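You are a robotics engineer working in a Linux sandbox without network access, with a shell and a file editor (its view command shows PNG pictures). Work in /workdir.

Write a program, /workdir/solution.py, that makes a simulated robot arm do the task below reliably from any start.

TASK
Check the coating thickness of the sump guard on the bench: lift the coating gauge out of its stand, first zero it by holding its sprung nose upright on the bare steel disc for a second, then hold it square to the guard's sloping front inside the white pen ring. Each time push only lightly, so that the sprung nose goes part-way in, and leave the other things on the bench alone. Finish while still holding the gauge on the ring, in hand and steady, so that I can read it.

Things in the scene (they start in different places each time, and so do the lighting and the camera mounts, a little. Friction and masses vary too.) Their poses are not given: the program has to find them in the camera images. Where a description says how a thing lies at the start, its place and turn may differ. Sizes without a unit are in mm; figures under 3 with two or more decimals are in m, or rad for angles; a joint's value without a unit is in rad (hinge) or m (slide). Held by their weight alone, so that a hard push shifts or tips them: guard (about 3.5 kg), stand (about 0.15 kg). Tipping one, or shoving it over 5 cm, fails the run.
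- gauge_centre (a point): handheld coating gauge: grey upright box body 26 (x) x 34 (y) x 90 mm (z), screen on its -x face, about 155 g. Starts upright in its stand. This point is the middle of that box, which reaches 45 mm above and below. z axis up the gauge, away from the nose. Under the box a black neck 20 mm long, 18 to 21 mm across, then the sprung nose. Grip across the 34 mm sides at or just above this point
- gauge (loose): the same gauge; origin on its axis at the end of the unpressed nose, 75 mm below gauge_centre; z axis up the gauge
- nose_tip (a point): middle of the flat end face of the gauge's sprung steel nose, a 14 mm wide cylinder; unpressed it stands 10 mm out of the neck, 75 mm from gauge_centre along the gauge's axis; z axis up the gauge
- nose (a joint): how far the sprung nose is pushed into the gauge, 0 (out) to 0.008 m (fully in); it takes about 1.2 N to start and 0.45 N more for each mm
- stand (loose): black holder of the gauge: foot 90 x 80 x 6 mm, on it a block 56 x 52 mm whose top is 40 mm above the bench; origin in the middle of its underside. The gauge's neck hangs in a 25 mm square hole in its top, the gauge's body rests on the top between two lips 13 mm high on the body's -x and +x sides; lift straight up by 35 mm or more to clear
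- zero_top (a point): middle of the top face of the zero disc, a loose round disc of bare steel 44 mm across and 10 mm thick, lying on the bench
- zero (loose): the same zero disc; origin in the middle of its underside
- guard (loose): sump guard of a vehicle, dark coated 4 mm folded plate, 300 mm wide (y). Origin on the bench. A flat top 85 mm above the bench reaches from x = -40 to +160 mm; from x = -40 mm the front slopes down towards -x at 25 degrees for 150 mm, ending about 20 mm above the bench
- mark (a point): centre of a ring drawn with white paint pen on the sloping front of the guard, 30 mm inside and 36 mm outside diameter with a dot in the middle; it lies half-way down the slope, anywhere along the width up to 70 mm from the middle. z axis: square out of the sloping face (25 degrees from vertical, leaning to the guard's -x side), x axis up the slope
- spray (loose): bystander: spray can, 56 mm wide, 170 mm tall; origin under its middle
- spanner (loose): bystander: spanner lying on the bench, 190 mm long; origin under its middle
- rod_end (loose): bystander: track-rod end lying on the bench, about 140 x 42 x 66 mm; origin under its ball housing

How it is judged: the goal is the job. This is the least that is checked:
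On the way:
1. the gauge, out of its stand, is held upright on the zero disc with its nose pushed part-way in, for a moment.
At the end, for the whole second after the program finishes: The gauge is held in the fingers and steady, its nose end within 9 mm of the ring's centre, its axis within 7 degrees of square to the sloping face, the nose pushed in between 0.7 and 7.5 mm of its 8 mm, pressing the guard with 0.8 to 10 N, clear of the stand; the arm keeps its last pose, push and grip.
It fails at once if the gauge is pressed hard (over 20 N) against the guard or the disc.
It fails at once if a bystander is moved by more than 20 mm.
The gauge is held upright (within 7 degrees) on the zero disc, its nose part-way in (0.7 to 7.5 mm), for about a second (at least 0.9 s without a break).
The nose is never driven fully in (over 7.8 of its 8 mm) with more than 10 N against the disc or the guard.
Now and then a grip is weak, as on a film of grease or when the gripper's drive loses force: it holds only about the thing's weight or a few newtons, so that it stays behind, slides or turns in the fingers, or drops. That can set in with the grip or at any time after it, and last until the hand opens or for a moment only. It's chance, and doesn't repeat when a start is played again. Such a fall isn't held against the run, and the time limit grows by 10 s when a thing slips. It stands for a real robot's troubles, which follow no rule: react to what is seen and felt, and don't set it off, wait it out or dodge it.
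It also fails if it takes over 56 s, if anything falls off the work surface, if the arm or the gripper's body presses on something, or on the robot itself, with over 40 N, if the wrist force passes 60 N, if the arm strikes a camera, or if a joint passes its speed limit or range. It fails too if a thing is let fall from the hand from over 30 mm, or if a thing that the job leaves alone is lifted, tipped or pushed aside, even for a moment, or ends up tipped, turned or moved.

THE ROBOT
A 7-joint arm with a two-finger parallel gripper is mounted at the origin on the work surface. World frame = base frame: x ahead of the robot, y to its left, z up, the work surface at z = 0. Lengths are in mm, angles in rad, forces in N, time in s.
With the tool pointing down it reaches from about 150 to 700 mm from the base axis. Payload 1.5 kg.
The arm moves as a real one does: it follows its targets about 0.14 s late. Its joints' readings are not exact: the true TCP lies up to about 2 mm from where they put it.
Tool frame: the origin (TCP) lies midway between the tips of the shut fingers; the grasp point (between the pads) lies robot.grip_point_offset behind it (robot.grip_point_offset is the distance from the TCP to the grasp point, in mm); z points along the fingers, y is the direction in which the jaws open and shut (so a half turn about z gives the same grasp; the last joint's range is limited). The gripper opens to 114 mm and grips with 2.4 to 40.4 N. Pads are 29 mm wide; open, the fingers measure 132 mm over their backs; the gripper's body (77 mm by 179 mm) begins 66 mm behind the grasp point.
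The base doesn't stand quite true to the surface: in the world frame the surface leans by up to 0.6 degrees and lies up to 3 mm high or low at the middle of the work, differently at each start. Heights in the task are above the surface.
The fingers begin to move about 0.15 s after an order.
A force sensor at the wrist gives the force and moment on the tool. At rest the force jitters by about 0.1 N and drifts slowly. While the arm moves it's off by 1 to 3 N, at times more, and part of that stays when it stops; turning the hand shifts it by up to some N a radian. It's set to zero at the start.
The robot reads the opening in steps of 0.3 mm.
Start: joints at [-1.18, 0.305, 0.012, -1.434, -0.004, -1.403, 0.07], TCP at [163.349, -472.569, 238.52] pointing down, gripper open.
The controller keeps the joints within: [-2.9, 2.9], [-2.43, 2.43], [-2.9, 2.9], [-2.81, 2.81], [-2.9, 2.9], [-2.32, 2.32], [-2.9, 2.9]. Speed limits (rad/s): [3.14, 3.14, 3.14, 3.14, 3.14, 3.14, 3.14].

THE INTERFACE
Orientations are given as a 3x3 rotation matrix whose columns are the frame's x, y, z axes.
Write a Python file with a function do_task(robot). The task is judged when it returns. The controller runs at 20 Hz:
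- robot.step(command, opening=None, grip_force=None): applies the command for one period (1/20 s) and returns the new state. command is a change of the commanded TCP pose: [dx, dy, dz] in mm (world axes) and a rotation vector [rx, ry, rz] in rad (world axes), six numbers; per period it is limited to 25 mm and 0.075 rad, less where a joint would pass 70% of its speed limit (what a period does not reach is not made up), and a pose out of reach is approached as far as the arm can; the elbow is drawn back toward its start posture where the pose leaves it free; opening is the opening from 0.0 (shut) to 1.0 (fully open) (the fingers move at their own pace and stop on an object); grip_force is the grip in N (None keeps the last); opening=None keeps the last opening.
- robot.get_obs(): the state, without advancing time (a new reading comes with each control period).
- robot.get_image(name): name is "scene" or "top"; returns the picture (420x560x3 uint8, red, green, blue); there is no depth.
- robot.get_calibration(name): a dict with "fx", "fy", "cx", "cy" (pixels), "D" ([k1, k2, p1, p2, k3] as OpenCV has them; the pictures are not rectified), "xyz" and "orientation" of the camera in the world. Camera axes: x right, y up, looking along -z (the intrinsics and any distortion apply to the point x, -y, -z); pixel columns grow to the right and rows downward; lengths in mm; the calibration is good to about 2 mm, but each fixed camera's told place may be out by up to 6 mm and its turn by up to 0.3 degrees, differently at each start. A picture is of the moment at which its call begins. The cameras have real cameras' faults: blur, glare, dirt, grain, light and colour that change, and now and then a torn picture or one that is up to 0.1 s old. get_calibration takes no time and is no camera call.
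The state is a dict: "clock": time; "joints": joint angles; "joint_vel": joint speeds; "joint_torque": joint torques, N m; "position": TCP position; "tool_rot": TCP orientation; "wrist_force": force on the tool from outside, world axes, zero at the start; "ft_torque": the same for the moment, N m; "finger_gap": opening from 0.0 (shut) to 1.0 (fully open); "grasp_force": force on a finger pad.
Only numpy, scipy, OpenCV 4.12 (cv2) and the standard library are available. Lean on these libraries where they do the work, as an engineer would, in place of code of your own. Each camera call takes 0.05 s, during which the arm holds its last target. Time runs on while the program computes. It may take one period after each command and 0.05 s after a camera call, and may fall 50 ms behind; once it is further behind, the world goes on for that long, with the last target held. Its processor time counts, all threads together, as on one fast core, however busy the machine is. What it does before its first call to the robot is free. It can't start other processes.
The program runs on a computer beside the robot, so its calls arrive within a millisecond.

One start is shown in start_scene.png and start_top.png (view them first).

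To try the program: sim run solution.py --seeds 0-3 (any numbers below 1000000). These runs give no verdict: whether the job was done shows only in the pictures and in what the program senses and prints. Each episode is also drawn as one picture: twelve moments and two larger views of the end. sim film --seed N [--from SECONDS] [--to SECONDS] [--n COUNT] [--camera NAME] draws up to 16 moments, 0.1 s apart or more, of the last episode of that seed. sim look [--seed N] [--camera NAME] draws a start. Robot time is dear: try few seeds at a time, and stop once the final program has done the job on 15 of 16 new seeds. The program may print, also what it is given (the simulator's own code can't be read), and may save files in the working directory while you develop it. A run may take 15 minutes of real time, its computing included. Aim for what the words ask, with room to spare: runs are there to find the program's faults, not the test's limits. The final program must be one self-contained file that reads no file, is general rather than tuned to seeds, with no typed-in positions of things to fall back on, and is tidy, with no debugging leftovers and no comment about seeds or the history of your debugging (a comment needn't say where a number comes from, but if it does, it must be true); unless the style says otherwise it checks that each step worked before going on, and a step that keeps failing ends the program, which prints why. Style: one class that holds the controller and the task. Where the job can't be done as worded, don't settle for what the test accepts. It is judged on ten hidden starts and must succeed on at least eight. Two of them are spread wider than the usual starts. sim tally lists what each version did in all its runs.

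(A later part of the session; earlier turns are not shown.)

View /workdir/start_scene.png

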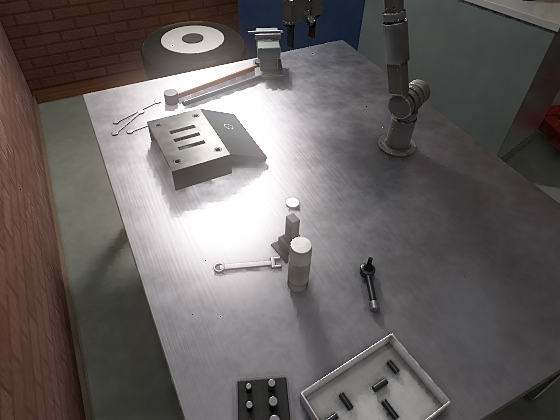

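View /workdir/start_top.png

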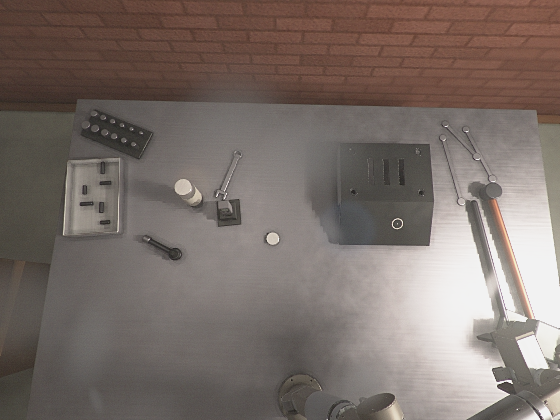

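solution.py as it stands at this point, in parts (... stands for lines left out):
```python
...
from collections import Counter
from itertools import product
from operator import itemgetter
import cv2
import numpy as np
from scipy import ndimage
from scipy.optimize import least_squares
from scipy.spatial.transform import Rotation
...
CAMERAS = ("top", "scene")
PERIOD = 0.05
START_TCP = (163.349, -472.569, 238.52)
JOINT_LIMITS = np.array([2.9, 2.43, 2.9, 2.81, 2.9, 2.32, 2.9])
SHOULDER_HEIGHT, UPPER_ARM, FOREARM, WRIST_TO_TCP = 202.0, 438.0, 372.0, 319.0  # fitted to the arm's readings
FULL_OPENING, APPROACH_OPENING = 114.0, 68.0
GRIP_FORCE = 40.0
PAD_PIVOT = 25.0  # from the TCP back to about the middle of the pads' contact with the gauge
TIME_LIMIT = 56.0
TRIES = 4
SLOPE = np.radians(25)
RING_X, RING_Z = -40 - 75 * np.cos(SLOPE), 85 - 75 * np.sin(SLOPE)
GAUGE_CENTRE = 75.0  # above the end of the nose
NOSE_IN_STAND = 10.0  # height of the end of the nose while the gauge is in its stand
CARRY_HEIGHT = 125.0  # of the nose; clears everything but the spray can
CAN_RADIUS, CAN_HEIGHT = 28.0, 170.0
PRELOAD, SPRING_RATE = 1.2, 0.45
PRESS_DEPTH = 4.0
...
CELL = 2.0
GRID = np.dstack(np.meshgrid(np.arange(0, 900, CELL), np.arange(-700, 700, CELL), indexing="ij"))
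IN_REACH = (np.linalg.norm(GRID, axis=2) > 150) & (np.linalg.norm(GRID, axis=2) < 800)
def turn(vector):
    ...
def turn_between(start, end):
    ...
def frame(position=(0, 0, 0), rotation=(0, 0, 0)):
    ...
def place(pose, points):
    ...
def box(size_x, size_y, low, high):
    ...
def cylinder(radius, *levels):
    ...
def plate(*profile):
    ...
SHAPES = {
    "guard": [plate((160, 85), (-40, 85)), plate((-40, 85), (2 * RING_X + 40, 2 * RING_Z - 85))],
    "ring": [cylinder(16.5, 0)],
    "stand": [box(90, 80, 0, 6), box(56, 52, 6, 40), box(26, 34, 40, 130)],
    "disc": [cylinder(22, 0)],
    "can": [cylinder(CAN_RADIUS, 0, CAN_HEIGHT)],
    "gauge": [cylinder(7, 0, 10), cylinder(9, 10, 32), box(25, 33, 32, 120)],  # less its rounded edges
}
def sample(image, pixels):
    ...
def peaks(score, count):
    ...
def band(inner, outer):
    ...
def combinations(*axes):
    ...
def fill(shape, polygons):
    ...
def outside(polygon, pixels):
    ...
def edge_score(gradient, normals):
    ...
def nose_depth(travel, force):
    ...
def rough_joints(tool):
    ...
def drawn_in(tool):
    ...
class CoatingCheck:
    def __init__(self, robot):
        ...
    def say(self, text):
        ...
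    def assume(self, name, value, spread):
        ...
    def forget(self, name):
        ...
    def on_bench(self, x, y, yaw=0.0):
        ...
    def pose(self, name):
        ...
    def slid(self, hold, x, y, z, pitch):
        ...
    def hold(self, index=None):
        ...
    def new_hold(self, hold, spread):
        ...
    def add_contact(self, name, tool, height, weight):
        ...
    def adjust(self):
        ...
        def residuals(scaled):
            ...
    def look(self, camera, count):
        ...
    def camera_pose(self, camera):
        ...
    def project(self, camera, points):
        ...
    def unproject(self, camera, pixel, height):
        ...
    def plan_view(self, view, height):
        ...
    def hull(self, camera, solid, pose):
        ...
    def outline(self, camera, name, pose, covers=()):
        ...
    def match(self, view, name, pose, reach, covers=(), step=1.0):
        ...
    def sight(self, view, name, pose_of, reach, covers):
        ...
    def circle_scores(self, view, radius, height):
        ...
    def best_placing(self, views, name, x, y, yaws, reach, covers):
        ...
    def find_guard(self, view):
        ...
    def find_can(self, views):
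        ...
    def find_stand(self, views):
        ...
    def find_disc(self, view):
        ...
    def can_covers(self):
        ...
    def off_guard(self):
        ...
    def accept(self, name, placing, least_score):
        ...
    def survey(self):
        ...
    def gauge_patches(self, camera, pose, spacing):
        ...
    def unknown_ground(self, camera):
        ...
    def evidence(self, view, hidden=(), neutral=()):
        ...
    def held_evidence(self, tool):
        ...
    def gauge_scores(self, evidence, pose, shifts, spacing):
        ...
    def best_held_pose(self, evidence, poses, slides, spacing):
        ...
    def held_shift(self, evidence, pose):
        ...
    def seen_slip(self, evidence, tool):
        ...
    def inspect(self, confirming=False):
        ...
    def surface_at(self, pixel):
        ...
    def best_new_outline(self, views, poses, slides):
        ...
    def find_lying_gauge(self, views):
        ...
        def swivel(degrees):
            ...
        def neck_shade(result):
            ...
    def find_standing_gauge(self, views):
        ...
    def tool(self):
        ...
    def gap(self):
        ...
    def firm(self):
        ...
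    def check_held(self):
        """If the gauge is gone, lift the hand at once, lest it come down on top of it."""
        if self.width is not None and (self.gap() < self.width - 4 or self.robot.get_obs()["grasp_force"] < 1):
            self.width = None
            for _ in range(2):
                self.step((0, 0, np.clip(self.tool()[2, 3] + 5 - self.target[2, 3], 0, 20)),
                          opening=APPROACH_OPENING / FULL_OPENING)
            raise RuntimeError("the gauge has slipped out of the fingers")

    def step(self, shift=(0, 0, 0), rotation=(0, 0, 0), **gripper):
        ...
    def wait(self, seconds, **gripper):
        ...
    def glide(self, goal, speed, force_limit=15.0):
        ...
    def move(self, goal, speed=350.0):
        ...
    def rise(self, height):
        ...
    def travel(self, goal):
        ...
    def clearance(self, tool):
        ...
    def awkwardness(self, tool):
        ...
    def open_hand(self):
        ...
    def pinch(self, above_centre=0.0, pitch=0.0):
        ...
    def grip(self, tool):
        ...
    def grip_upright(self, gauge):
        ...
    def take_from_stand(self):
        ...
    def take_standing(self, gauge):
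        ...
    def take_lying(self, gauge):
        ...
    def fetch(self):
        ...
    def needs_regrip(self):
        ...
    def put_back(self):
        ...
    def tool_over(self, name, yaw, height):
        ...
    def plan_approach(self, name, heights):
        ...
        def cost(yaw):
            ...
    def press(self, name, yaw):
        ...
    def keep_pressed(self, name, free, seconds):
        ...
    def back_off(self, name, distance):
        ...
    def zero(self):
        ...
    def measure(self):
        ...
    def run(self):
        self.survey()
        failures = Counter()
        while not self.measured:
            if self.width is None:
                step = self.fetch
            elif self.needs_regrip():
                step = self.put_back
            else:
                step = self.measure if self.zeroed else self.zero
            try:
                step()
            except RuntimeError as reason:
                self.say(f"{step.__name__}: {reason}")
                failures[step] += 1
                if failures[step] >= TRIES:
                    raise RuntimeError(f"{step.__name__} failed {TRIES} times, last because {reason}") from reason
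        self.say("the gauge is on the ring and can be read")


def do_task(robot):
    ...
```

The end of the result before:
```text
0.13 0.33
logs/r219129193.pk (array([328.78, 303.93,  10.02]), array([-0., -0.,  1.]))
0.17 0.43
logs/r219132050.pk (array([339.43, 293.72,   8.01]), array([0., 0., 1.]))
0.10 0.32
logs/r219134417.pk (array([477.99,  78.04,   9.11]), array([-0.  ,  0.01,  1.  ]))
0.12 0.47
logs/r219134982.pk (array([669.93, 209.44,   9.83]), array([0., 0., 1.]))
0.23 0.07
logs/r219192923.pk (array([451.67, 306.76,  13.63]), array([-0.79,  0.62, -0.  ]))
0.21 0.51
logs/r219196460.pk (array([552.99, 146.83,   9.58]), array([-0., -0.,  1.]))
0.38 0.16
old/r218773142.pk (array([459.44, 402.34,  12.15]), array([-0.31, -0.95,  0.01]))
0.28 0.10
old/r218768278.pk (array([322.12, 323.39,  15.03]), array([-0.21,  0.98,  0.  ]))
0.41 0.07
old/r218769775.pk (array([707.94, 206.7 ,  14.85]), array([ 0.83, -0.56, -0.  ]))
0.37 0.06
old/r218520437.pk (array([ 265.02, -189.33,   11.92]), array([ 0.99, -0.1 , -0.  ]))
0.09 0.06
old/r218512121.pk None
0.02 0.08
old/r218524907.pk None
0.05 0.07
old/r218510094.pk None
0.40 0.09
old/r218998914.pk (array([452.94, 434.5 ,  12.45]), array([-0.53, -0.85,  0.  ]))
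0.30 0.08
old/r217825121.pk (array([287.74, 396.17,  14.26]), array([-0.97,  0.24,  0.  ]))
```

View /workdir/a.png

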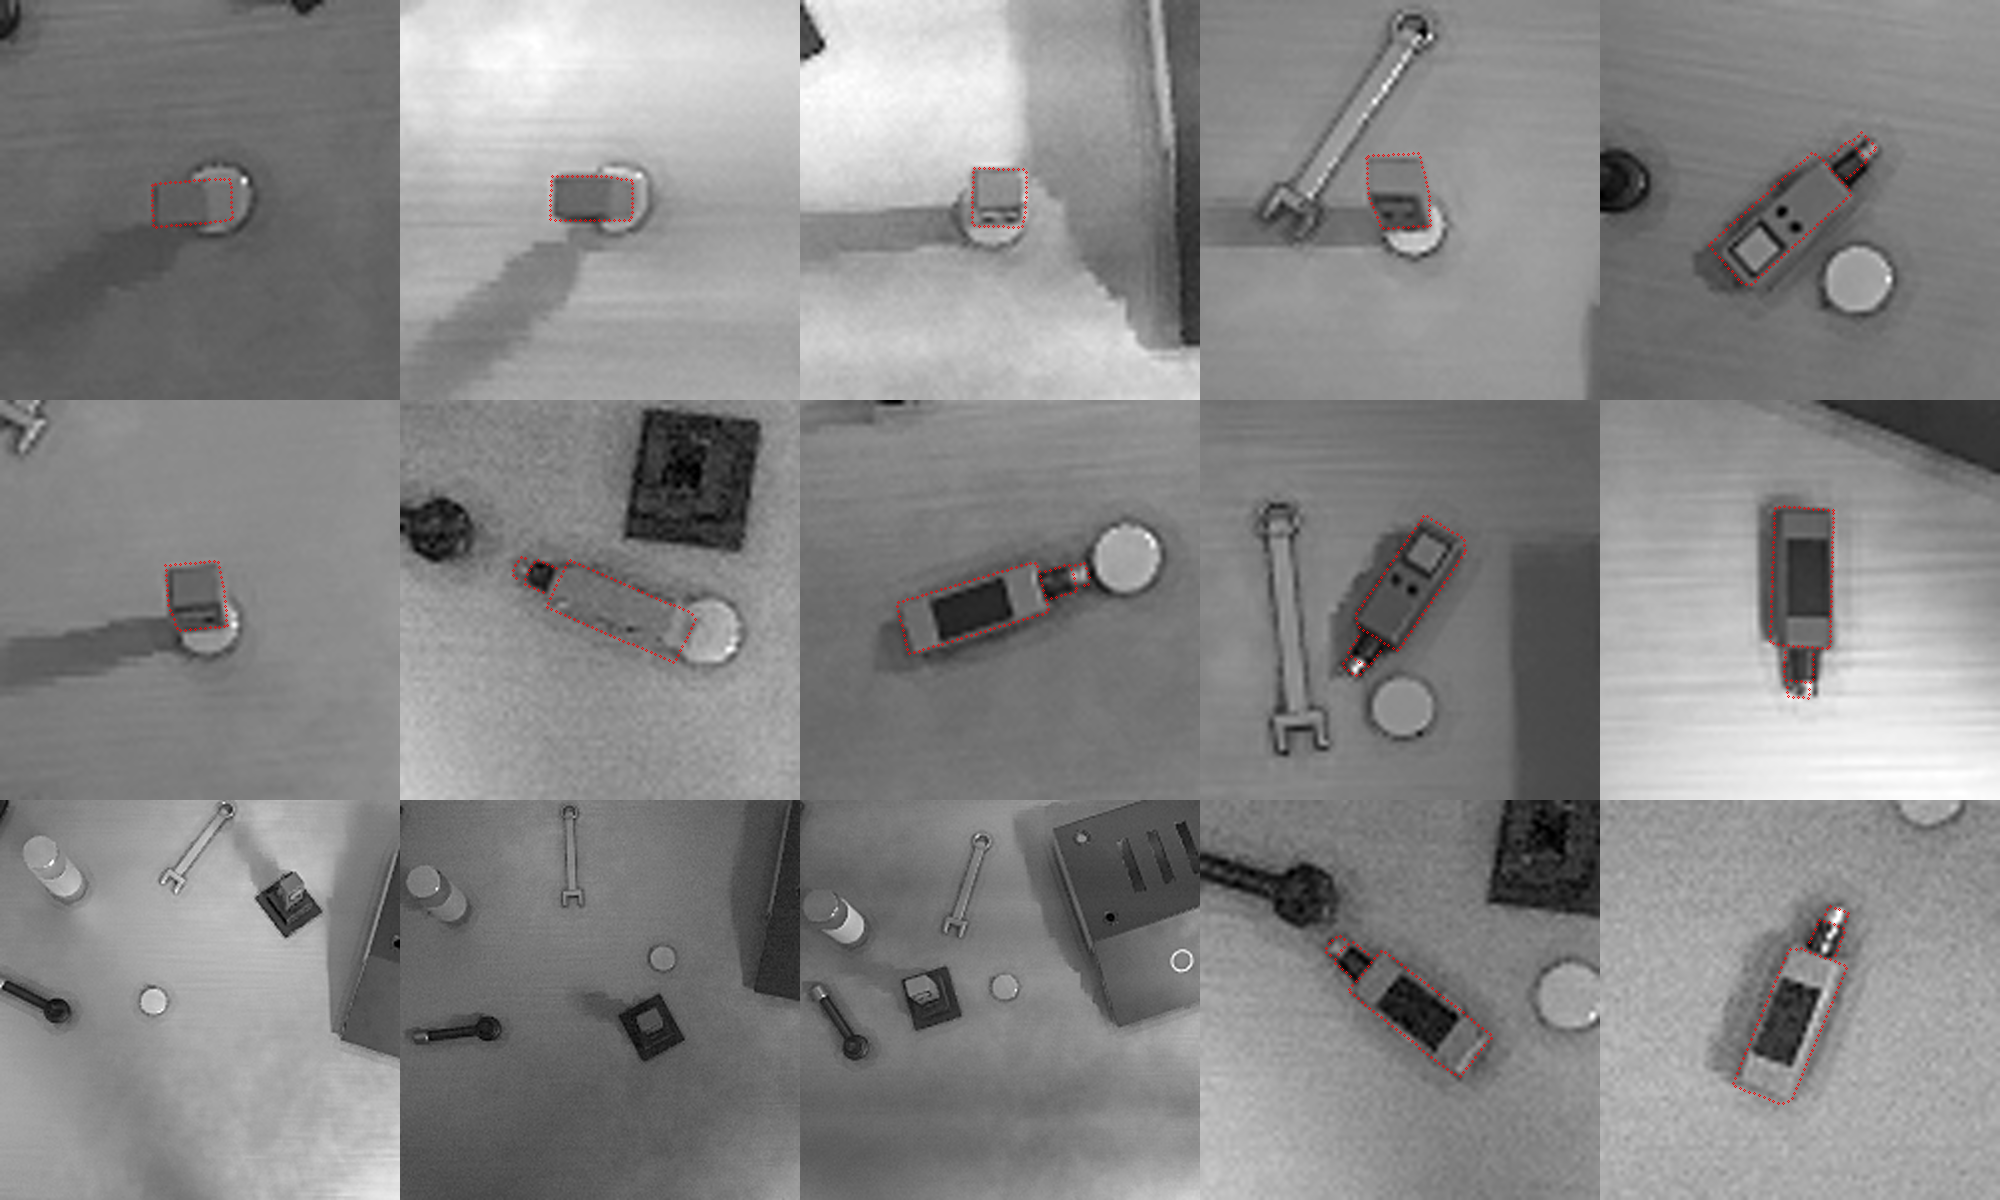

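```bash
cd /workdir; python3 - <<'E'
s=open('master.py').read()
def rep(a,b):
    global s
    assert a in s,a
    s=s.replace(a,b)
rep('''(self.gap() < self.width - 4 or self.robot.get_obs()["grasp_force"] < 1)''','self.gap() < self.width - 2')
rep('''self.say("the gauge is on the ring and can be read")''','''self.say("the gauge is on the ring and can be read")''')
open('master.py','w').write(s)
E
grep -v DBG master.py > solution.py; awk 'length>120{print FILENAME": "FNR": "length}' solution.py; sed -n '1,60p;125,215p;335,900p' solution.py
```

```text
solution.py: 455: 130
solution.py: 510: 123
solution.py: 517: 122
solution.py: 719: 123
"""Lift a coating gauge out of its stand, zero it on the steel disc, hold it on the guard's pen ring.

Outline models of the things are fitted to both cameras. The same least-squares fit estimates the
cameras' errors, the bench plane and the gauge's pose in the hand, and it is repeated after every
further look or touch. The nose's travel is read from its spring's force curve.
Lengths are in mm, angles in rad, forces in N; poses are 4x4 matrices.
"""
from collections import Counter
from itertools import product
from operator import itemgetter

import cv2
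import numpy as np
from scipy import ndimage
from scipy.optimize import least_squares
from scipy.spatial.transform import Rotation

cv2.setNumThreads(1)

CAMERAS = ("top", "scene")
PERIOD = 0.05
START_TCP = (163.349, -472.569, 238.52)
JOINT_LIMITS = np.array([2.9, 2.43, 2.9, 2.81, 2.9, 2.32, 2.9])
SHOULDER_HEIGHT, UPPER_ARM, FOREARM, WRIST_TO_TCP = 202.0, 438.0, 372.0, 319.0  # fitted to the arm's readings
FULL_OPENING, APPROACH_OPENING = 114.0, 68.0
GRIP_FORCE = 40.0
PAD_PIVOT = 25.0  # from the TCP back to about the middle of the pads' contact with the gauge
TIME_LIMIT = 56.0
TRIES = 4

SLOPE = np.radians(25)
RING_X, RING_Z = -40 - 75 * np.cos(SLOPE), 85 - 75 * np.sin(SLOPE)
GAUGE_CENTRE = 75.0  # above the end of the nose
NOSE_IN_STAND = 10.0  # height of the end of the nose while the gauge is in its stand
CARRY_HEIGHT = 125.0  # of the nose; clears everything but the spray can
CAN_RADIUS, CAN_HEIGHT = 28.0, 170.0
PRELOAD, SPRING_RATE = 1.2, 0.45
PRESS_DEPTH = 4.0

# The bench is searched on a grid that covers the arm's reach and a margin for the can.
CELL = 2.0
GRID = np.dstack(np.meshgrid(np.arange(0, 900, CELL), np.arange(-700, 700, CELL), indexing="ij"))
IN_REACH = (np.linalg.norm(GRID, axis=2) > 150) & (np.linalg.norm(GRID, axis=2) < 800)


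def turn(vector):
    return cv2.Rodrigues(np.asarray(vector, float))[0]


def turn_between(start, end):
    return Rotation.from_matrix(end[:3, :3] @ start[:3, :3].T).as_rotvec()


def frame(position=(0, 0, 0), rotation=(0, 0, 0)):
    pose = np.eye(4)
    pose[:3, :3], pose[:3, 3] = turn(rotation), position
    return pose


def place(pose, points):


def edge_score(gradient, normals):
    """Near 1 on an edge with the given normal, 0 on average on plain ground or texture."""
    gx, gy, nx, ny = gradient[..., 0], gradient[..., 1], normals[..., 0], normals[..., 1]
    return np.tanh(np.abs(gx * nx + gy * ny) / 0.05) - np.tanh(np.abs(gx * ny - gy * nx) / 0.05)


def nose_depth(travel, force):
    """Fit the spring's force curve to an approach: (how far the nose is in, force with the nose free)."""
    travel, force = np.asarray(travel), np.asarray(force)
    depth = travel - np.append(travel[6:], np.inf)[:, None]
    rest = force - np.where(depth >= 0, PRELOAD + SPRING_RATE * np.maximum(depth, 0), 0)
    best = rest.var(1).argmin()
    return max(depth[best, -1], 0.0), rest[best].mean()


def rough_joints(tool):
    """Joint angles for a tool pose with the elbow upright, ignoring the links' small sideways offsets."""
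    wrist = place(tool, (0, 0, -WRIST_TO_TCP)) - (0, 0, SHOULDER_HEIGHT)
    bend = np.arccos(np.clip((wrist @ wrist - UPPER_ARM ** 2 - FOREARM ** 2) / (2 * UPPER_ARM * FOREARM), -1, 1))
    base = np.arctan2(wrist[1], wrist[0])
    shoulder = (np.arctan2(np.hypot(*wrist[:2]), wrist[2])
                - np.arctan2(FOREARM * np.sin(bend), UPPER_ARM + FOREARM * np.cos(bend)))
    forearm = turn((0, 0, base)) @ turn((0, shoulder + bend, 0))
    roll, pitch, spin = Rotation.from_matrix(forearm.T @ tool[:3, :3] @ turn((0, 0, np.pi))).as_euler("ZYZ")
    return np.array([base, shoulder, 0, -bend, roll, -pitch, spin])


def drawn_in(tool):
    """A waypoint moved towards the base as far as is needed to keep the elbow bent."""
    tool = tool.copy()
    while rough_joints(tool)[3] > -0.4 and np.linalg.norm(tool[:2, 3]) > 300:
        tool[:2, 3] *= 0.995
    return tool


class CoatingCheck:
    def __init__(self, robot):
        self.robot = robot
        self.calibration = {camera: robot.get_calibration(camera) for camera in CAMERAS}
        self.home = self.tool()
        self.home[:3, 3] = START_TCP
        self.target = self.home.copy()  # the commanded tool pose
        self.grasp_point = frame((0, 0, -robot.grip_point_offset))
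        self.palm = robot.grip_point_offset + 66  # from the TCP back to the gripper's body
        self.background = {}  # the pictures before the arm moved
        self.width = None  # of the gauge between the pads; None while the hand is empty
        self.holds = []  # gauge poses in the tool frame, one for each grip or slip
        self.seat = None  # tool pose and hold with which the gauge left its stand
        self.in_stand, self.slipped, self.zeroed, self.measured = True, False, False, False
        self.estimate, self.prior = {}, {}
        self.sightings, self.contacts = {}, []
        self.looks = 0
        for camera in CAMERAS:
            self.assume(camera, np.zeros(6), [3] * 3 + [0.0025] * 3)
        self.assume("bench", np.zeros(3), [1.8, 0.005, 0.005])

    def say(self, text):
        print(f"{self.robot.get_obs()['clock']:5.1f} s  {text}")

    # ---- the estimate of the scene

    def assume(self, name, value, spread):
        self.estimate[name] = np.array(value, float)
        self.prior[name] = (np.array(value, float), np.array(spread, float))

    def forget(self, name):
        self.sightings = {key: sighting for key, sighting in self.sightings.items() if key[1] != name}
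        self.contacts = [contact for contact in self.contacts if contact[0] != name]

    def on_bench(self, x, y, yaw=0.0):
        height, slope_x, slope_y = self.estimate["bench"]
        origin = (x, y, height + slope_x * (x - 450) + slope_y * y)
        return frame(origin, (slope_y, -slope_x, 0)) @ frame(rotation=(0, 0, yaw))

    def pose(self, name):
        if name == "ring":
            return self.pose("guard") @ frame((RING_X, self.estimate["guard"][3], RING_Z), (0, -SLOPE, 0))
        if name == "disc":
            return self.on_bench(*self.estimate[name]) @ frame((0, 0, 10))
        return self.on_bench(*self.estimate[name][:3])

    def slid(self, hold, x, y, z, pitch):
        """A hold after the gauge has slid, and turned between the pads."""
        return frame((x, y, z - PAD_PIVOT), (0, pitch, 0)) @ frame((0, 0, PAD_PIVOT)) @ hold

    def hold(self, index=None):
        index = len(self.holds) - 1 if index is None else index
        return self.slid(self.holds[index], *self.estimate["hold", index])

        plan = self.plan_view(view, height)
        gradient = np.dstack([cv2.Scharr(plan, -1, 0, 1), cv2.Scharr(plan, -1, 1, 0)]) / 21
        score = np.zeros_like(plan)
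        for angle in np.linspace(0, np.pi, 12, endpoint=False):
            normal = np.float32([np.cos(angle), np.sin(angle)])
            edge = edge_score(gradient, normal)
            for row, col in (normal * radius / CELL, -normal * radius / CELL):
                score += cv2.warpAffine(edge, np.float32([[1, 0, col], [0, 1, row]]), plan.shape[::-1]) / 24
        return score

    def best_placing(self, views, name, x, y, yaws, reach, covers):
        """The best (score over both cameras, x, y, yaw) of a thing standing near (x, y)."""
        placings = []
        for yaw in yaws:
            pose = self.on_bench(x, y, yaw)
            score, shift = self.match(views["top"], name, pose, reach, covers["top"])
            spot = self.unproject("top", self.project("top", pose[:3, 3]) + shift, pose[2, 3])[:2]
            score += self.match(views["scene"], name, self.on_bench(*spot, yaw), 3, covers["scene"])[0]
            placings.append((score, *spot, yaw))
        return max(placings)

    def find_guard(self, view):
        """Find thin bright rings, then the guard's outline around one of them."""
        plan = self.plan_view(view, RING_Z)
        ridge = np.tanh((cv2.GaussianBlur(plan, (0, 0), 0.8) - cv2.GaussianBlur(plan, (0, 0), 2.5)) / 0.04)
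        ringness = cv2.filter2D(ridge, -1, band(14, 18) - (band(5, 11) + band(21, 26)) / 2)
        offsets = np.arange(-80, 81, 3.0)
        points = self.outline("top", "guard", np.eye(4))[0][::2]
        along = np.where(np.abs(points[:, 1:2]) > 149.9, np.diff(points, axis=0, append=points[:1]), (0, 1, 0))
        about_ring = points - np.array([(RING_X, offset, 0) for offset in offsets])[:, None]
        placings = []
        for cell in peaks(ringness * IN_REACH, 3):
            for yaw in np.radians(np.arange(-180, 180, 2)):
                pose = self.on_bench(*GRID[cell], yaw)
                pixels = self.project("top", place(pose, about_ring))
                normals = (self.project("top", place(pose, about_ring[0] + along)) - pixels[0])[:, ::-1] * (1, -1)
                normals /= np.linalg.norm(normals, axis=1, keepdims=True)
                scores = edge_score(sample(view["gradient"], pixels), normals).mean(1)
                offset = offsets[scores.argmax()]
                origin = place(pose, (-RING_X, -offset, 0))
                placings.append((scores.max() + ringness[cell] / 2, *origin[:2], yaw, offset))
        return max(placings)

    def find_can(self, views):
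        cells = peaks(self.circle_scores(views["top"], CAN_RADIUS, CAN_HEIGHT) * self.off_guard(), 40)
        uncovered = dict.fromkeys(CAMERAS, ())
        return max(self.best_placing(views, "can", *GRID[cell], [0], 7, uncovered) for cell in cells)[:3]

    def find_stand(self, views):
        darkness = cv2.filter2D(self.plan_view(views["top"], 6), -1, band(62, 75) - band(20, 40))
        covers, yaws = self.can_covers(), np.radians(np.arange(-90, 90, 6))
        _, x, y, yaw = max(self.best_placing(views, "stand", *GRID[cell], yaws, 5, covers)
                           for cell in peaks(darkness * IN_REACH * self.off_guard(), 5))
        # The foot is nearly square, so compare the two ways round at a finer step.
        yaws = [yaw + quarter + fine for quarter in (0, np.pi / 2) for fine in np.radians(np.arange(-4, 5, 2))]
        return self.best_placing(views, "stand", x, y, yaws, 2, covers)

    def find_disc(self, view):
        brightness = cv2.filter2D(self.plan_view(view, 10), -1, band(0, 16) - band(28, 40))
        free = IN_REACH & self.off_guard() & (brightness > -0.1)  # the rod end's ball is round too, but dark
        free &= np.linalg.norm(GRID - self.estimate["stand"][:2], axis=2) > 55
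        free &= outside(self.can_covers()["top"][0], self.project("top", np.dstack([GRID, 0 * GRID[..., 0]]))) > 0
        scores = self.circle_scores(view, 22, 10) * free
        cell = peaks(scores, 1)[0]
        return (scores[cell], *GRID[cell])

    def can_covers(self):
        return {camera: [self.hull(camera, SHAPES["can"][0], self.pose("can"))[1]] for camera in CAMERAS}

    def off_guard(self):
        local = (GRID - self.estimate["guard"][:2]) @ self.pose("guard")[:2, :2]
        return (np.abs(local[..., 0] + 8) > 180) | (np.abs(local[..., 1]) > 162)

    def accept(self, name, placing, least_score):
        score, *values = placing
        self.assume(name, values, [50, 50, 1, 50][:len(values)])
        if score < least_score:
            self.say(f"cannot make out the {name} (score {score:.2f})")
        return score >= least_score

    def survey(self):
        for _ in range(TRIES):
            views = {camera: self.look(camera, 5) for camera in CAMERAS}
            if (self.accept("guard", self.find_guard(views["top"]), 0.9)
                    and self.accept("can", self.find_can(views), 0.45)
                    and self.accept("stand", self.find_stand(views), 0.45)
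                    and self.accept("disc", self.find_disc(views["top"]), 0.36)):
                break
        else:
            raise RuntimeError("the things on the bench were not all found")
        self.background = views
        for reach in (3, 0.5):
            for camera, covers in self.can_covers().items():
                for name in ("guard", "ring", "stand", "disc"):
                    self.sight(views[camera], name, lambda name=name: self.pose(name), reach, covers)
            self.adjust()

    # ---- seeing the gauge against the start pictures

    def gauge_patches(self, camera, pose, spacing):
        """Picture points of each evenly shaded patch of the gauge, and of a band around its silhouette."""
        eye = place(np.linalg.inv(pose), self.camera_pose(camera)[0])
        nose, neck, body = SHAPES["gauge"]
        nearest = body[np.linalg.norm(body - eye, axis=1).argmin()]
        faces = [body[body[:, axis] == nearest[axis]] for axis in range(3)]
        panel = box(0, 27, 47, 100) + (nearest[0], 0, 0)  # the dark back, or the screen and keys
        front_to_back = [panel, *faces, neck, nose] if eye[2] > 30 else [nose, neck, panel, *faces]
        hulls = [self.hull(camera, solid, pose)[1] for solid in front_to_back]
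        low, high = np.vstack(hulls).min(0) - 4, np.vstack(hulls).max(0) + 4
        pixels = np.mgrid[low[0]:high[0]:spacing, low[1]:high[1]:spacing].reshape(2, -1).T
        distances = np.array([outside(hull, pixels) for hull in hulls])
        owner, distance = (distances < 0).argmax(0), distances.min(0)
        patches = [pixels[(distance < 0) & (owner == i)] for i in range(len(hulls))]
        return [patch for patch in patches if len(patch) > 3], pixels[(distance > 1.5) & (distance < 3.5)]

    def unknown_ground(self, camera):
        """Silhouettes within which the start picture says nothing about where the gauge is now."""
        return [self.hull(camera, SHAPES["stand"][2], self.pose("stand"))[1], *self.can_covers()[camera]]

    def evidence(self, view, hidden=(), neutral=()):
        """A view with layers that hold, per pixel, its grey level, how badly it fits the start picture, and whether it counts."""
        camera, grey = view["camera"], view["grey"] + 5
        background = self.background[camera]["grey"] + 5
        # Changes of light and flicker bands are taken out row by row.
        change = grey - background * np.median((grey / background)[:, 140:420], axis=1, keepdims=True)
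        scale = 4 + 2 * np.median(np.abs(change))
        misfit = np.log1p((change / scale) ** 2)
        misfit = np.where(fill(grey.shape, neutral), np.minimum(misfit, 1), misfit)
        counts = 1 - fill(grey.shape, [*hidden, *self.unknown_ground(camera)])
        return dict(view, hidden=hidden, layers=np.dstack([grey / scale, misfit, counts]).astype(np.float32))

    def held_evidence(self, tool):
        """Evidence from a fresh scene picture, without the gripper's body and fingers."""
        side = np.sign(place(np.linalg.inv(tool), self.camera_pose("scene")[0])[1])
        near, far = (self.hull("scene", box(29, 11, -self.palm, 0) + (0, way * (self.width / 2 + 5.5), 0), tool)[1]
                     for way in (side, -side))
        hand = self.hull("scene", box(60, 179, -self.palm - 70, -self.palm), tool)[1]
< truncated lines 293-442 >
...st it come down on top of it."""
        if self.width is not None and self.gap() < self.width - 2:
            self.width = None
            for _ in range(2):
                self.step((0, 0, np.clip(self.tool()[2, 3] + 5 - self.target[2, 3], 0, 20)),
                          opening=APPROACH_OPENING / FULL_OPENING)
            raise RuntimeError("the gauge has slipped out of the fingers")

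    def step(self, shift=(0, 0, 0), rotation=(0, 0, 0), **gripper):
        """Move the target for one period and return the wrist force."""
        self.target[:3, 3] += shift
        self.target[:3, :3] = turn(rotation) @ self.target[:3, :3]
        force = self.robot.step(np.r_[shift, rotation], **gripper)["wrist_force"]
        self.check_held()
        return force

    def wait(self, seconds, **gripper):
        """Hold still and return the mean wrist force over the second half of the time."""
        forces = [self.step(**gripper) for _ in range(round(seconds / PERIOD))]
        return np.mean(forces[len(forces) // 2:], axis=0)

    def glide(self, goal, speed, force_limit=15.0):
        """Lead the target smoothly to a pose. Stops and returns False if the hand meets resistance."""
        if rough_joints(goal)[3] > -0.2:
            raise RuntimeError("the goal is beyond the arm's reach")
        shift, rotation = goal[:3, 3] - self.target[:3, 3], turn_between(self.target, goal)
        seconds = max(1.5 * np.linalg.norm(shift) / speed, 1.5 * np.linalg.norm(rotation), 0.15)
        phase = np.linspace(0, 1, int(seconds / PERIOD) + 2)
        start_force = self.robot.get_obs()["wrist_force"]
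        for share in np.diff(phase * phase * (3 - 2 * phase)):
            if np.linalg.norm(self.step(shift * share, rotation * share) - start_force) > force_limit:
                self.step(np.clip((self.tool() - self.target)[:3, 3], -14, 14))
                self.wait(0.3)
                return False
        return True

    def move(self, goal, speed=350.0):
        """Go to a pose, come to rest, and check that the arm is there."""
        for _ in range(3):
            if not self.glide(goal, speed):
                raise RuntimeError("the hand ran into something")
            for seconds in (0.3, 0.5):
                self.wait(seconds)
                tool = self.tool()
                if np.linalg.norm((tool - goal)[:3, 3]) < 4 and np.linalg.norm(turn_between(tool, goal)) < 0.02:
                    return
            self.target = tool
        raise RuntimeError("the arm cannot reach its goal")

    def rise(self, height):
        """Go straight up until the tool, and the gauge if it is held, are at least this high."""
        lowest = min(self.target[2, 3], (self.target @ self.hold())[2, 3] if self.width else np.inf)
        if lowest > height - 15:
            return
        goal = frame((0, 0, height - lowest)) @ self.target
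        waypoints = [goal]
        if not np.allclose(goal, drawn_in(goal)):  # get clear of the stand before drawing in
            waypoints = [frame((0, 0, min(45, height - lowest))) @ self.target, drawn_in(goal)]
        if not all(self.glide(waypoint, 200.0) for waypoint in waypoints):
            raise RuntimeError("the hand is caught on something")

    def travel(self, goal):
        """Cross the bench to a pose, over the spray can if that is near the way."""
        self.rise(CARRY_HEIGHT)
        way = np.linspace(self.target[:2, 3], goal[:2, 3], 50)
        if np.linalg.norm(way - self.estimate["can"], axis=1).min() < CAN_RADIUS + 60:
            self.rise(CAN_HEIGHT + 45)
            self.move(drawn_in(frame((0, 0, max(self.target[2, 3] - goal[2, 3], 0))) @ goal))
        self.move(drawn_in(goal))

    def clearance(self, tool):
        """Least distance from the gripper's body and the wrist to the can, the guard and the stand."""
        guard = combinations(range(-175, 161, 15), range(-150, 151, 15), [0])
        guard[:, 2] = 85 + np.minimum(guard[:, 0] + 40, 0) * np.tan(SLOPE)
        obstacles = np.vstack([place(self.pose("guard"), guard), place(self.pose("stand"), box(56, 52, 0, 53)),
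                               place(self.pose("can"), cylinder(CAN_RADIUS, *np.linspace(20, CAN_HEIGHT, 7)))])
        local = place(np.linalg.inv(tool), obstacles) + (0, 0, self.palm + 150)
        return np.linalg.norm(np.maximum(np.abs(local) - (45, 90, 150), 0), axis=1).min()

    def awkwardness(self, tool):
        """Cost of a tool pose: far from pointing down, hiding the gauge, near an obstacle or a joint's limit."""
        joints = rough_joints(tool)
        strain = np.maximum(np.abs(joints) - 0.85 * JOINT_LIMITS, 0).sum()
        strain += np.maximum(0.3 + joints[[3, 5]], 0).sum()  # elbow or wrist nearly straight
        towards_camera = self.camera_pose("scene")[0] - tool[:3, 3]
        return (0.5 * np.linalg.norm(turn_between(frame(rotation=(np.pi, 0, 0)), tool))
                - tool[:3, 2] @ towards_camera / np.linalg.norm(towards_camera)
                + 10 * strain + max(abs(joints[6] - self.robot.get_obs()["joints"][6]) - 2, 0)
                + 0.3 * max(20 - self.clearance(tool), 0))

    # ---- taking the gauge

    def open_hand(self):
        self.width, self.slipped = None, False
        self.wait(0.7, opening=APPROACH_OPENING / FULL_OPENING)

    def pinch(self, above_centre=0.0, pitch=0.0):
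        """The hold with the pads' middle on the gauge's axis and the gauge pitched between them."""
        return self.grasp_point @ frame(rotation=(0, pitch, 0)) @ frame((0, 0, GAUGE_CENTRE + above_centre), (np.pi, 0, 0))

    def grip(self, tool):
        """Close the hand at a pose and check, by the gauge's weight and the pads' force, that it comes along."""
        for _ in range(TRIES):
            self.move(tool, 180.0)
            empty = self.wait(0.2)[2]
            for _ in range(30):
                self.step(opening=0.0, grip_force=GRIP_FORCE)
                if self.gap() < 20 or self.robot.get_obs()["grasp_force"] > 5:
                    break
            self.wait(0.3)
            closed, gap = self.tool(), self.gap()
            if not 23 < gap < 37:
                raise RuntimeError(f"the fingers closed to {gap:.0f} mm, which is not the gauge")
            self.glide(frame((0, 0, 8)) @ tool, 40.0)
            weight = empty - self.wait(0.4)[2]
            if weight > 0.9 and self.firm():
                self.width = 34 if gap > 30 else 26
                self.say(f"holding the gauge: {gap:.0f} mm, {weight:.1f} N")
                return closed
            self.say(f"the grip is weak (it lifts {weight:.1f} N); taking it again")
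            self.glide(tool, 40.0, 4.0)
            self.open_hand()
        raise RuntimeError("the grip stays weak")

    def grip_upright(self, gauge):
        """Grip the gauge from above. Returns the tool pose aimed at, the one reached, and the hold aimed at."""
        grips = []
        # Above the centre only where the gripper's body must clear the can.
        for yaw, above_centre in product((0, np.pi), (2, 14, 27)):
            hold = self.pinch(above_centre)
            tool = gauge @ frame(rotation=(0, 0, yaw)) @ np.linalg.inv(hold)
            grips.append((self.awkwardness(tool) + 0.02 * above_centre, tool, hold))
        _, tool, hold = min(grips, key=itemgetter(0))
        if np.linalg.norm((self.target - tool)[:3, 3]) > 50:
            self.travel(frame((0, 0, 90)) @ tool)
        return tool, self.grip(tool), hold

    def take_from_stand(self):
        tool, closed, hold = self.grip_upright(self.pose("stand") @ frame((0, 0, NOSE_IN_STAND)))
        if self.width == 26:
            self.glide(tool, 40.0, 4.0)
            self.open_hand()
            self.estimate["stand"][2] += np.pi / 2
            self.assume("stand", self.estimate["stand"], (50, 50, 1))
            self.forget("stand")
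            self.in_stand = True
            self.rise(CAN_HEIGHT)
            raise RuntimeError("the gauge stands a quarter turn from how it looked")
        self.new_hold(hold, (4, 0.5, 3, 0.015))
        self.add_contact("stand", closed, NOSE_IN_STAND, (1.0, 0, 1.0))
        self.seat = (closed, len(self.holds) - 1)
        self.rise(CARRY_HEIGHT)

    def take_standing(self, gauge):
        hold = self.grip_upright(gauge)[2]
        self.new_hold(hold @ frame(rotation=(0, 0, 0 if self.width == 34 else np.pi / 2)), (4, 0.5, 3, 0.02))
        self.rise(CARRY_HEIGHT)

    def take_lying(self, gauge):
        """Grip a lying gauge with the tool leaning towards its top end, so that it can be stood up again."""
        grips = []
        raised = gauge @ frame((10, 0, 0))  # keeps the fingertips off the surface
        for lean, flip in product(np.radians((45, 30, 15)), (0, np.pi)):
            tool = raised @ np.linalg.inv(self.pinch(0, np.pi / 2 - lean)) @ frame(rotation=(0, 0, flip))
            grips.append((self.awkwardness(tool) - 1.5 * lean, tool))
        tool = min(grips, key=itemgetter(0))[1]
        self.travel(frame((0, 0, 100)) @ tool)
        self.glide(frame((0, 0, 40)) @ tool, 200.0)
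        if not self.glide(tool, 50.0, 6.0):
            raise RuntimeError("the fingers met something on the way down to the gauge")
        self.grip(tool)
        # The fingers' gap tells which side the gauge lay on, and so the height of its axis.
        axis_height, roll = (13, 0) if self.width == 34 else (17, np.pi / 2)
        self.new_hold(np.linalg.inv(tool) @ gauge @ frame((axis_height - 15, 0, 0), (0, 0, roll)), (3, 1, 3, 0.02))
        self.rise(CARRY_HEIGHT)

    def fetch(self):
        """Take the gauge from its stand or, if it has been lost, from wherever it is now."""
        self.seat, self.slipped = None, False
        if self.in_stand:
            self.in_stand = False
            self.step(opening=APPROACH_OPENING / FULL_OPENING)
            return self.take_from_stand()
        self.open_hand()
        self.rise(CAN_HEIGHT + 45)
        self.travel(self.home)
        views = {camera: self.look(camera, 3) for camera in CAMERAS}
        (lying_score, lying), (standing_score, standing) = self.find_lying_gauge(views), self.find_standing_gauge(views)
        if max(lying_score, standing_score) < 0.15:
            self.say("the gauge is not seen on the bench; trying the stand")
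            return self.take_from_stand()
        if standing_score > lying_score:
            self.say("the gauge stands on the disc; taking it")
            return self.take_standing(standing)
        score, *disc = self.find_disc(views["top"])
        if score > 0.42 and np.linalg.norm(disc - self.estimate["disc"]) > 6:  # knocked by the fall
            self.forget("disc")
            self.assume("disc", disc, (50, 50))
        self.say("the gauge lies on its side; picking it up")
        return self.take_lying(lying)

    def needs_regrip(self):
        """Whether the grip is bad and there is a stand to go back to, and time for it."""
        time_left = TIME_LIMIT - self.robot.get_obs()["clock"]
        return (self.slipped or not self.firm()) and self.seat is not None and time_left > (21 if self.zeroed else 31)

    def put_back(self):
        """Lower the gauge into its stand and let go, so that it can be gripped afresh."""
        closed, index = self.seat
        seat = closed @ self.hold(index)
        self.travel(frame((0, 0, CARRY_HEIGHT + 40)) @ seat @ np.linalg.inv(self.hold()))
        self.inspect()
        tool = seat @ np.linalg.inv(self.hold())
        self.move(frame((0, 0, 48)) @ tool, 180.0)
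        self.wait(0.2)
        self.glide(frame((0, 0, -1)) @ tool, 50.0, 3.5)
        self.wait(0.2)
        short = (self.tool() - tool)[2, 3]
        if short > 16:
            self.seat = None
            raise RuntimeError("the gauge does not go back into its stand; carrying on with this grip")
        self.open_hand()
        self.in_stand = True

    # ---- zeroing and measuring

    def tool_over(self, name, yaw, height):
        """The tool pose that holds the gauge square to the disc or the ring, its nose at a height above it."""
        return self.pose(name) @ frame((0, 0, height), (0, 0, yaw)) @ np.linalg.inv(self.hold())

    def plan_approach(self, name, heights):
        """The handiest turn about the gauge's axis, and the first height from which the camera sees its nose."""

        def cost(yaw):
            # A gauge that leans towards a pad, rather than between the pads, cannot swing in a weak grip.
            tool = self.tool_over(name, yaw, 0)
            swing = np.cross(tool[:3, 1], self.pose(name)[:3, 2])[2]
            return self.awkwardness(tool) + 5 * abs(swing)

        yaw = min(np.radians(range(-180, 180, 15)), key=cost)
        for height in heights:
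            axis = self.project("scene", place(self.pose(name), [(0, 0, height + z) for z in range(-10, 61, 10)]))
            if all(outside(cover, axis).min() > 6 for cover in self.unknown_ground("scene")):
                break
        return yaw, height

    def press(self, name, yaw):
        """Lower the nose until it is half-way in. Returns the axial force with the nose free."""
        axis = self.pose(name)[:3, 2]
        surface = self.tool_over(name, yaw, 0)[:3, 3] @ axis
        self.glide(self.tool_over(name, yaw, self.target[:3, 3] @ axis - surface), 50.0)
        self.wait(0.2)
        travel, force = [], []
        while (height := self.target[:3, 3] @ axis - surface) > -16:
            force.append(self.step(-np.interp(height, (7, 14), (0.4, 1.0)) * axis) @ axis)
            travel.append(surface - self.tool()[:3, 3] @ axis)
            depth, free = nose_depth(travel[-36:], force[-36:])
            if depth >= PRESS_DEPTH - 1.2 and np.mean(force[-2:]) - free > 1.7:
                touch = frame(depth * axis) @ self.tool()
                self.step(((touch - self.target)[:3, 3] @ axis - PRESS_DEPTH) * axis)
                if 1.8 < self.wait(0.3) @ axis - free < 4.6:
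                    beyond = travel[-1] - depth
                    self.say(f"touched the {name} {beyond:+.1f} mm beyond where it was expected")
                    if name == "disc" and beyond > 7:  # that is the bench
                        break
                    if abs(beyond) > 5:  # more than the cameras can be out: the gauge has slid
                        self.new_hold(self.hold() @ frame((0, 0, beyond)), (1, 0.5, 3, 0.02))
                    self.add_contact(name, touch, 0, (0, 0, 1.2))
                    return free
            if force[-1] - min(force[-36:]) > 5.5:
                break
        self.back_off(name, 40)
        raise RuntimeError(f"did not feel the nose spring on the {name}")

    def keep_pressed(self, name, free, seconds):
        """Trim the push until the nose has stayed part-way in for some time."""
        axis = self.pose(name)[:3, 2]
        loads, steady, trim = [], 0, 0.0
        for _ in range(round((seconds + 2.5) / PERIOD)):
            loads.append(self.step(-trim * axis) @ axis - free)
```

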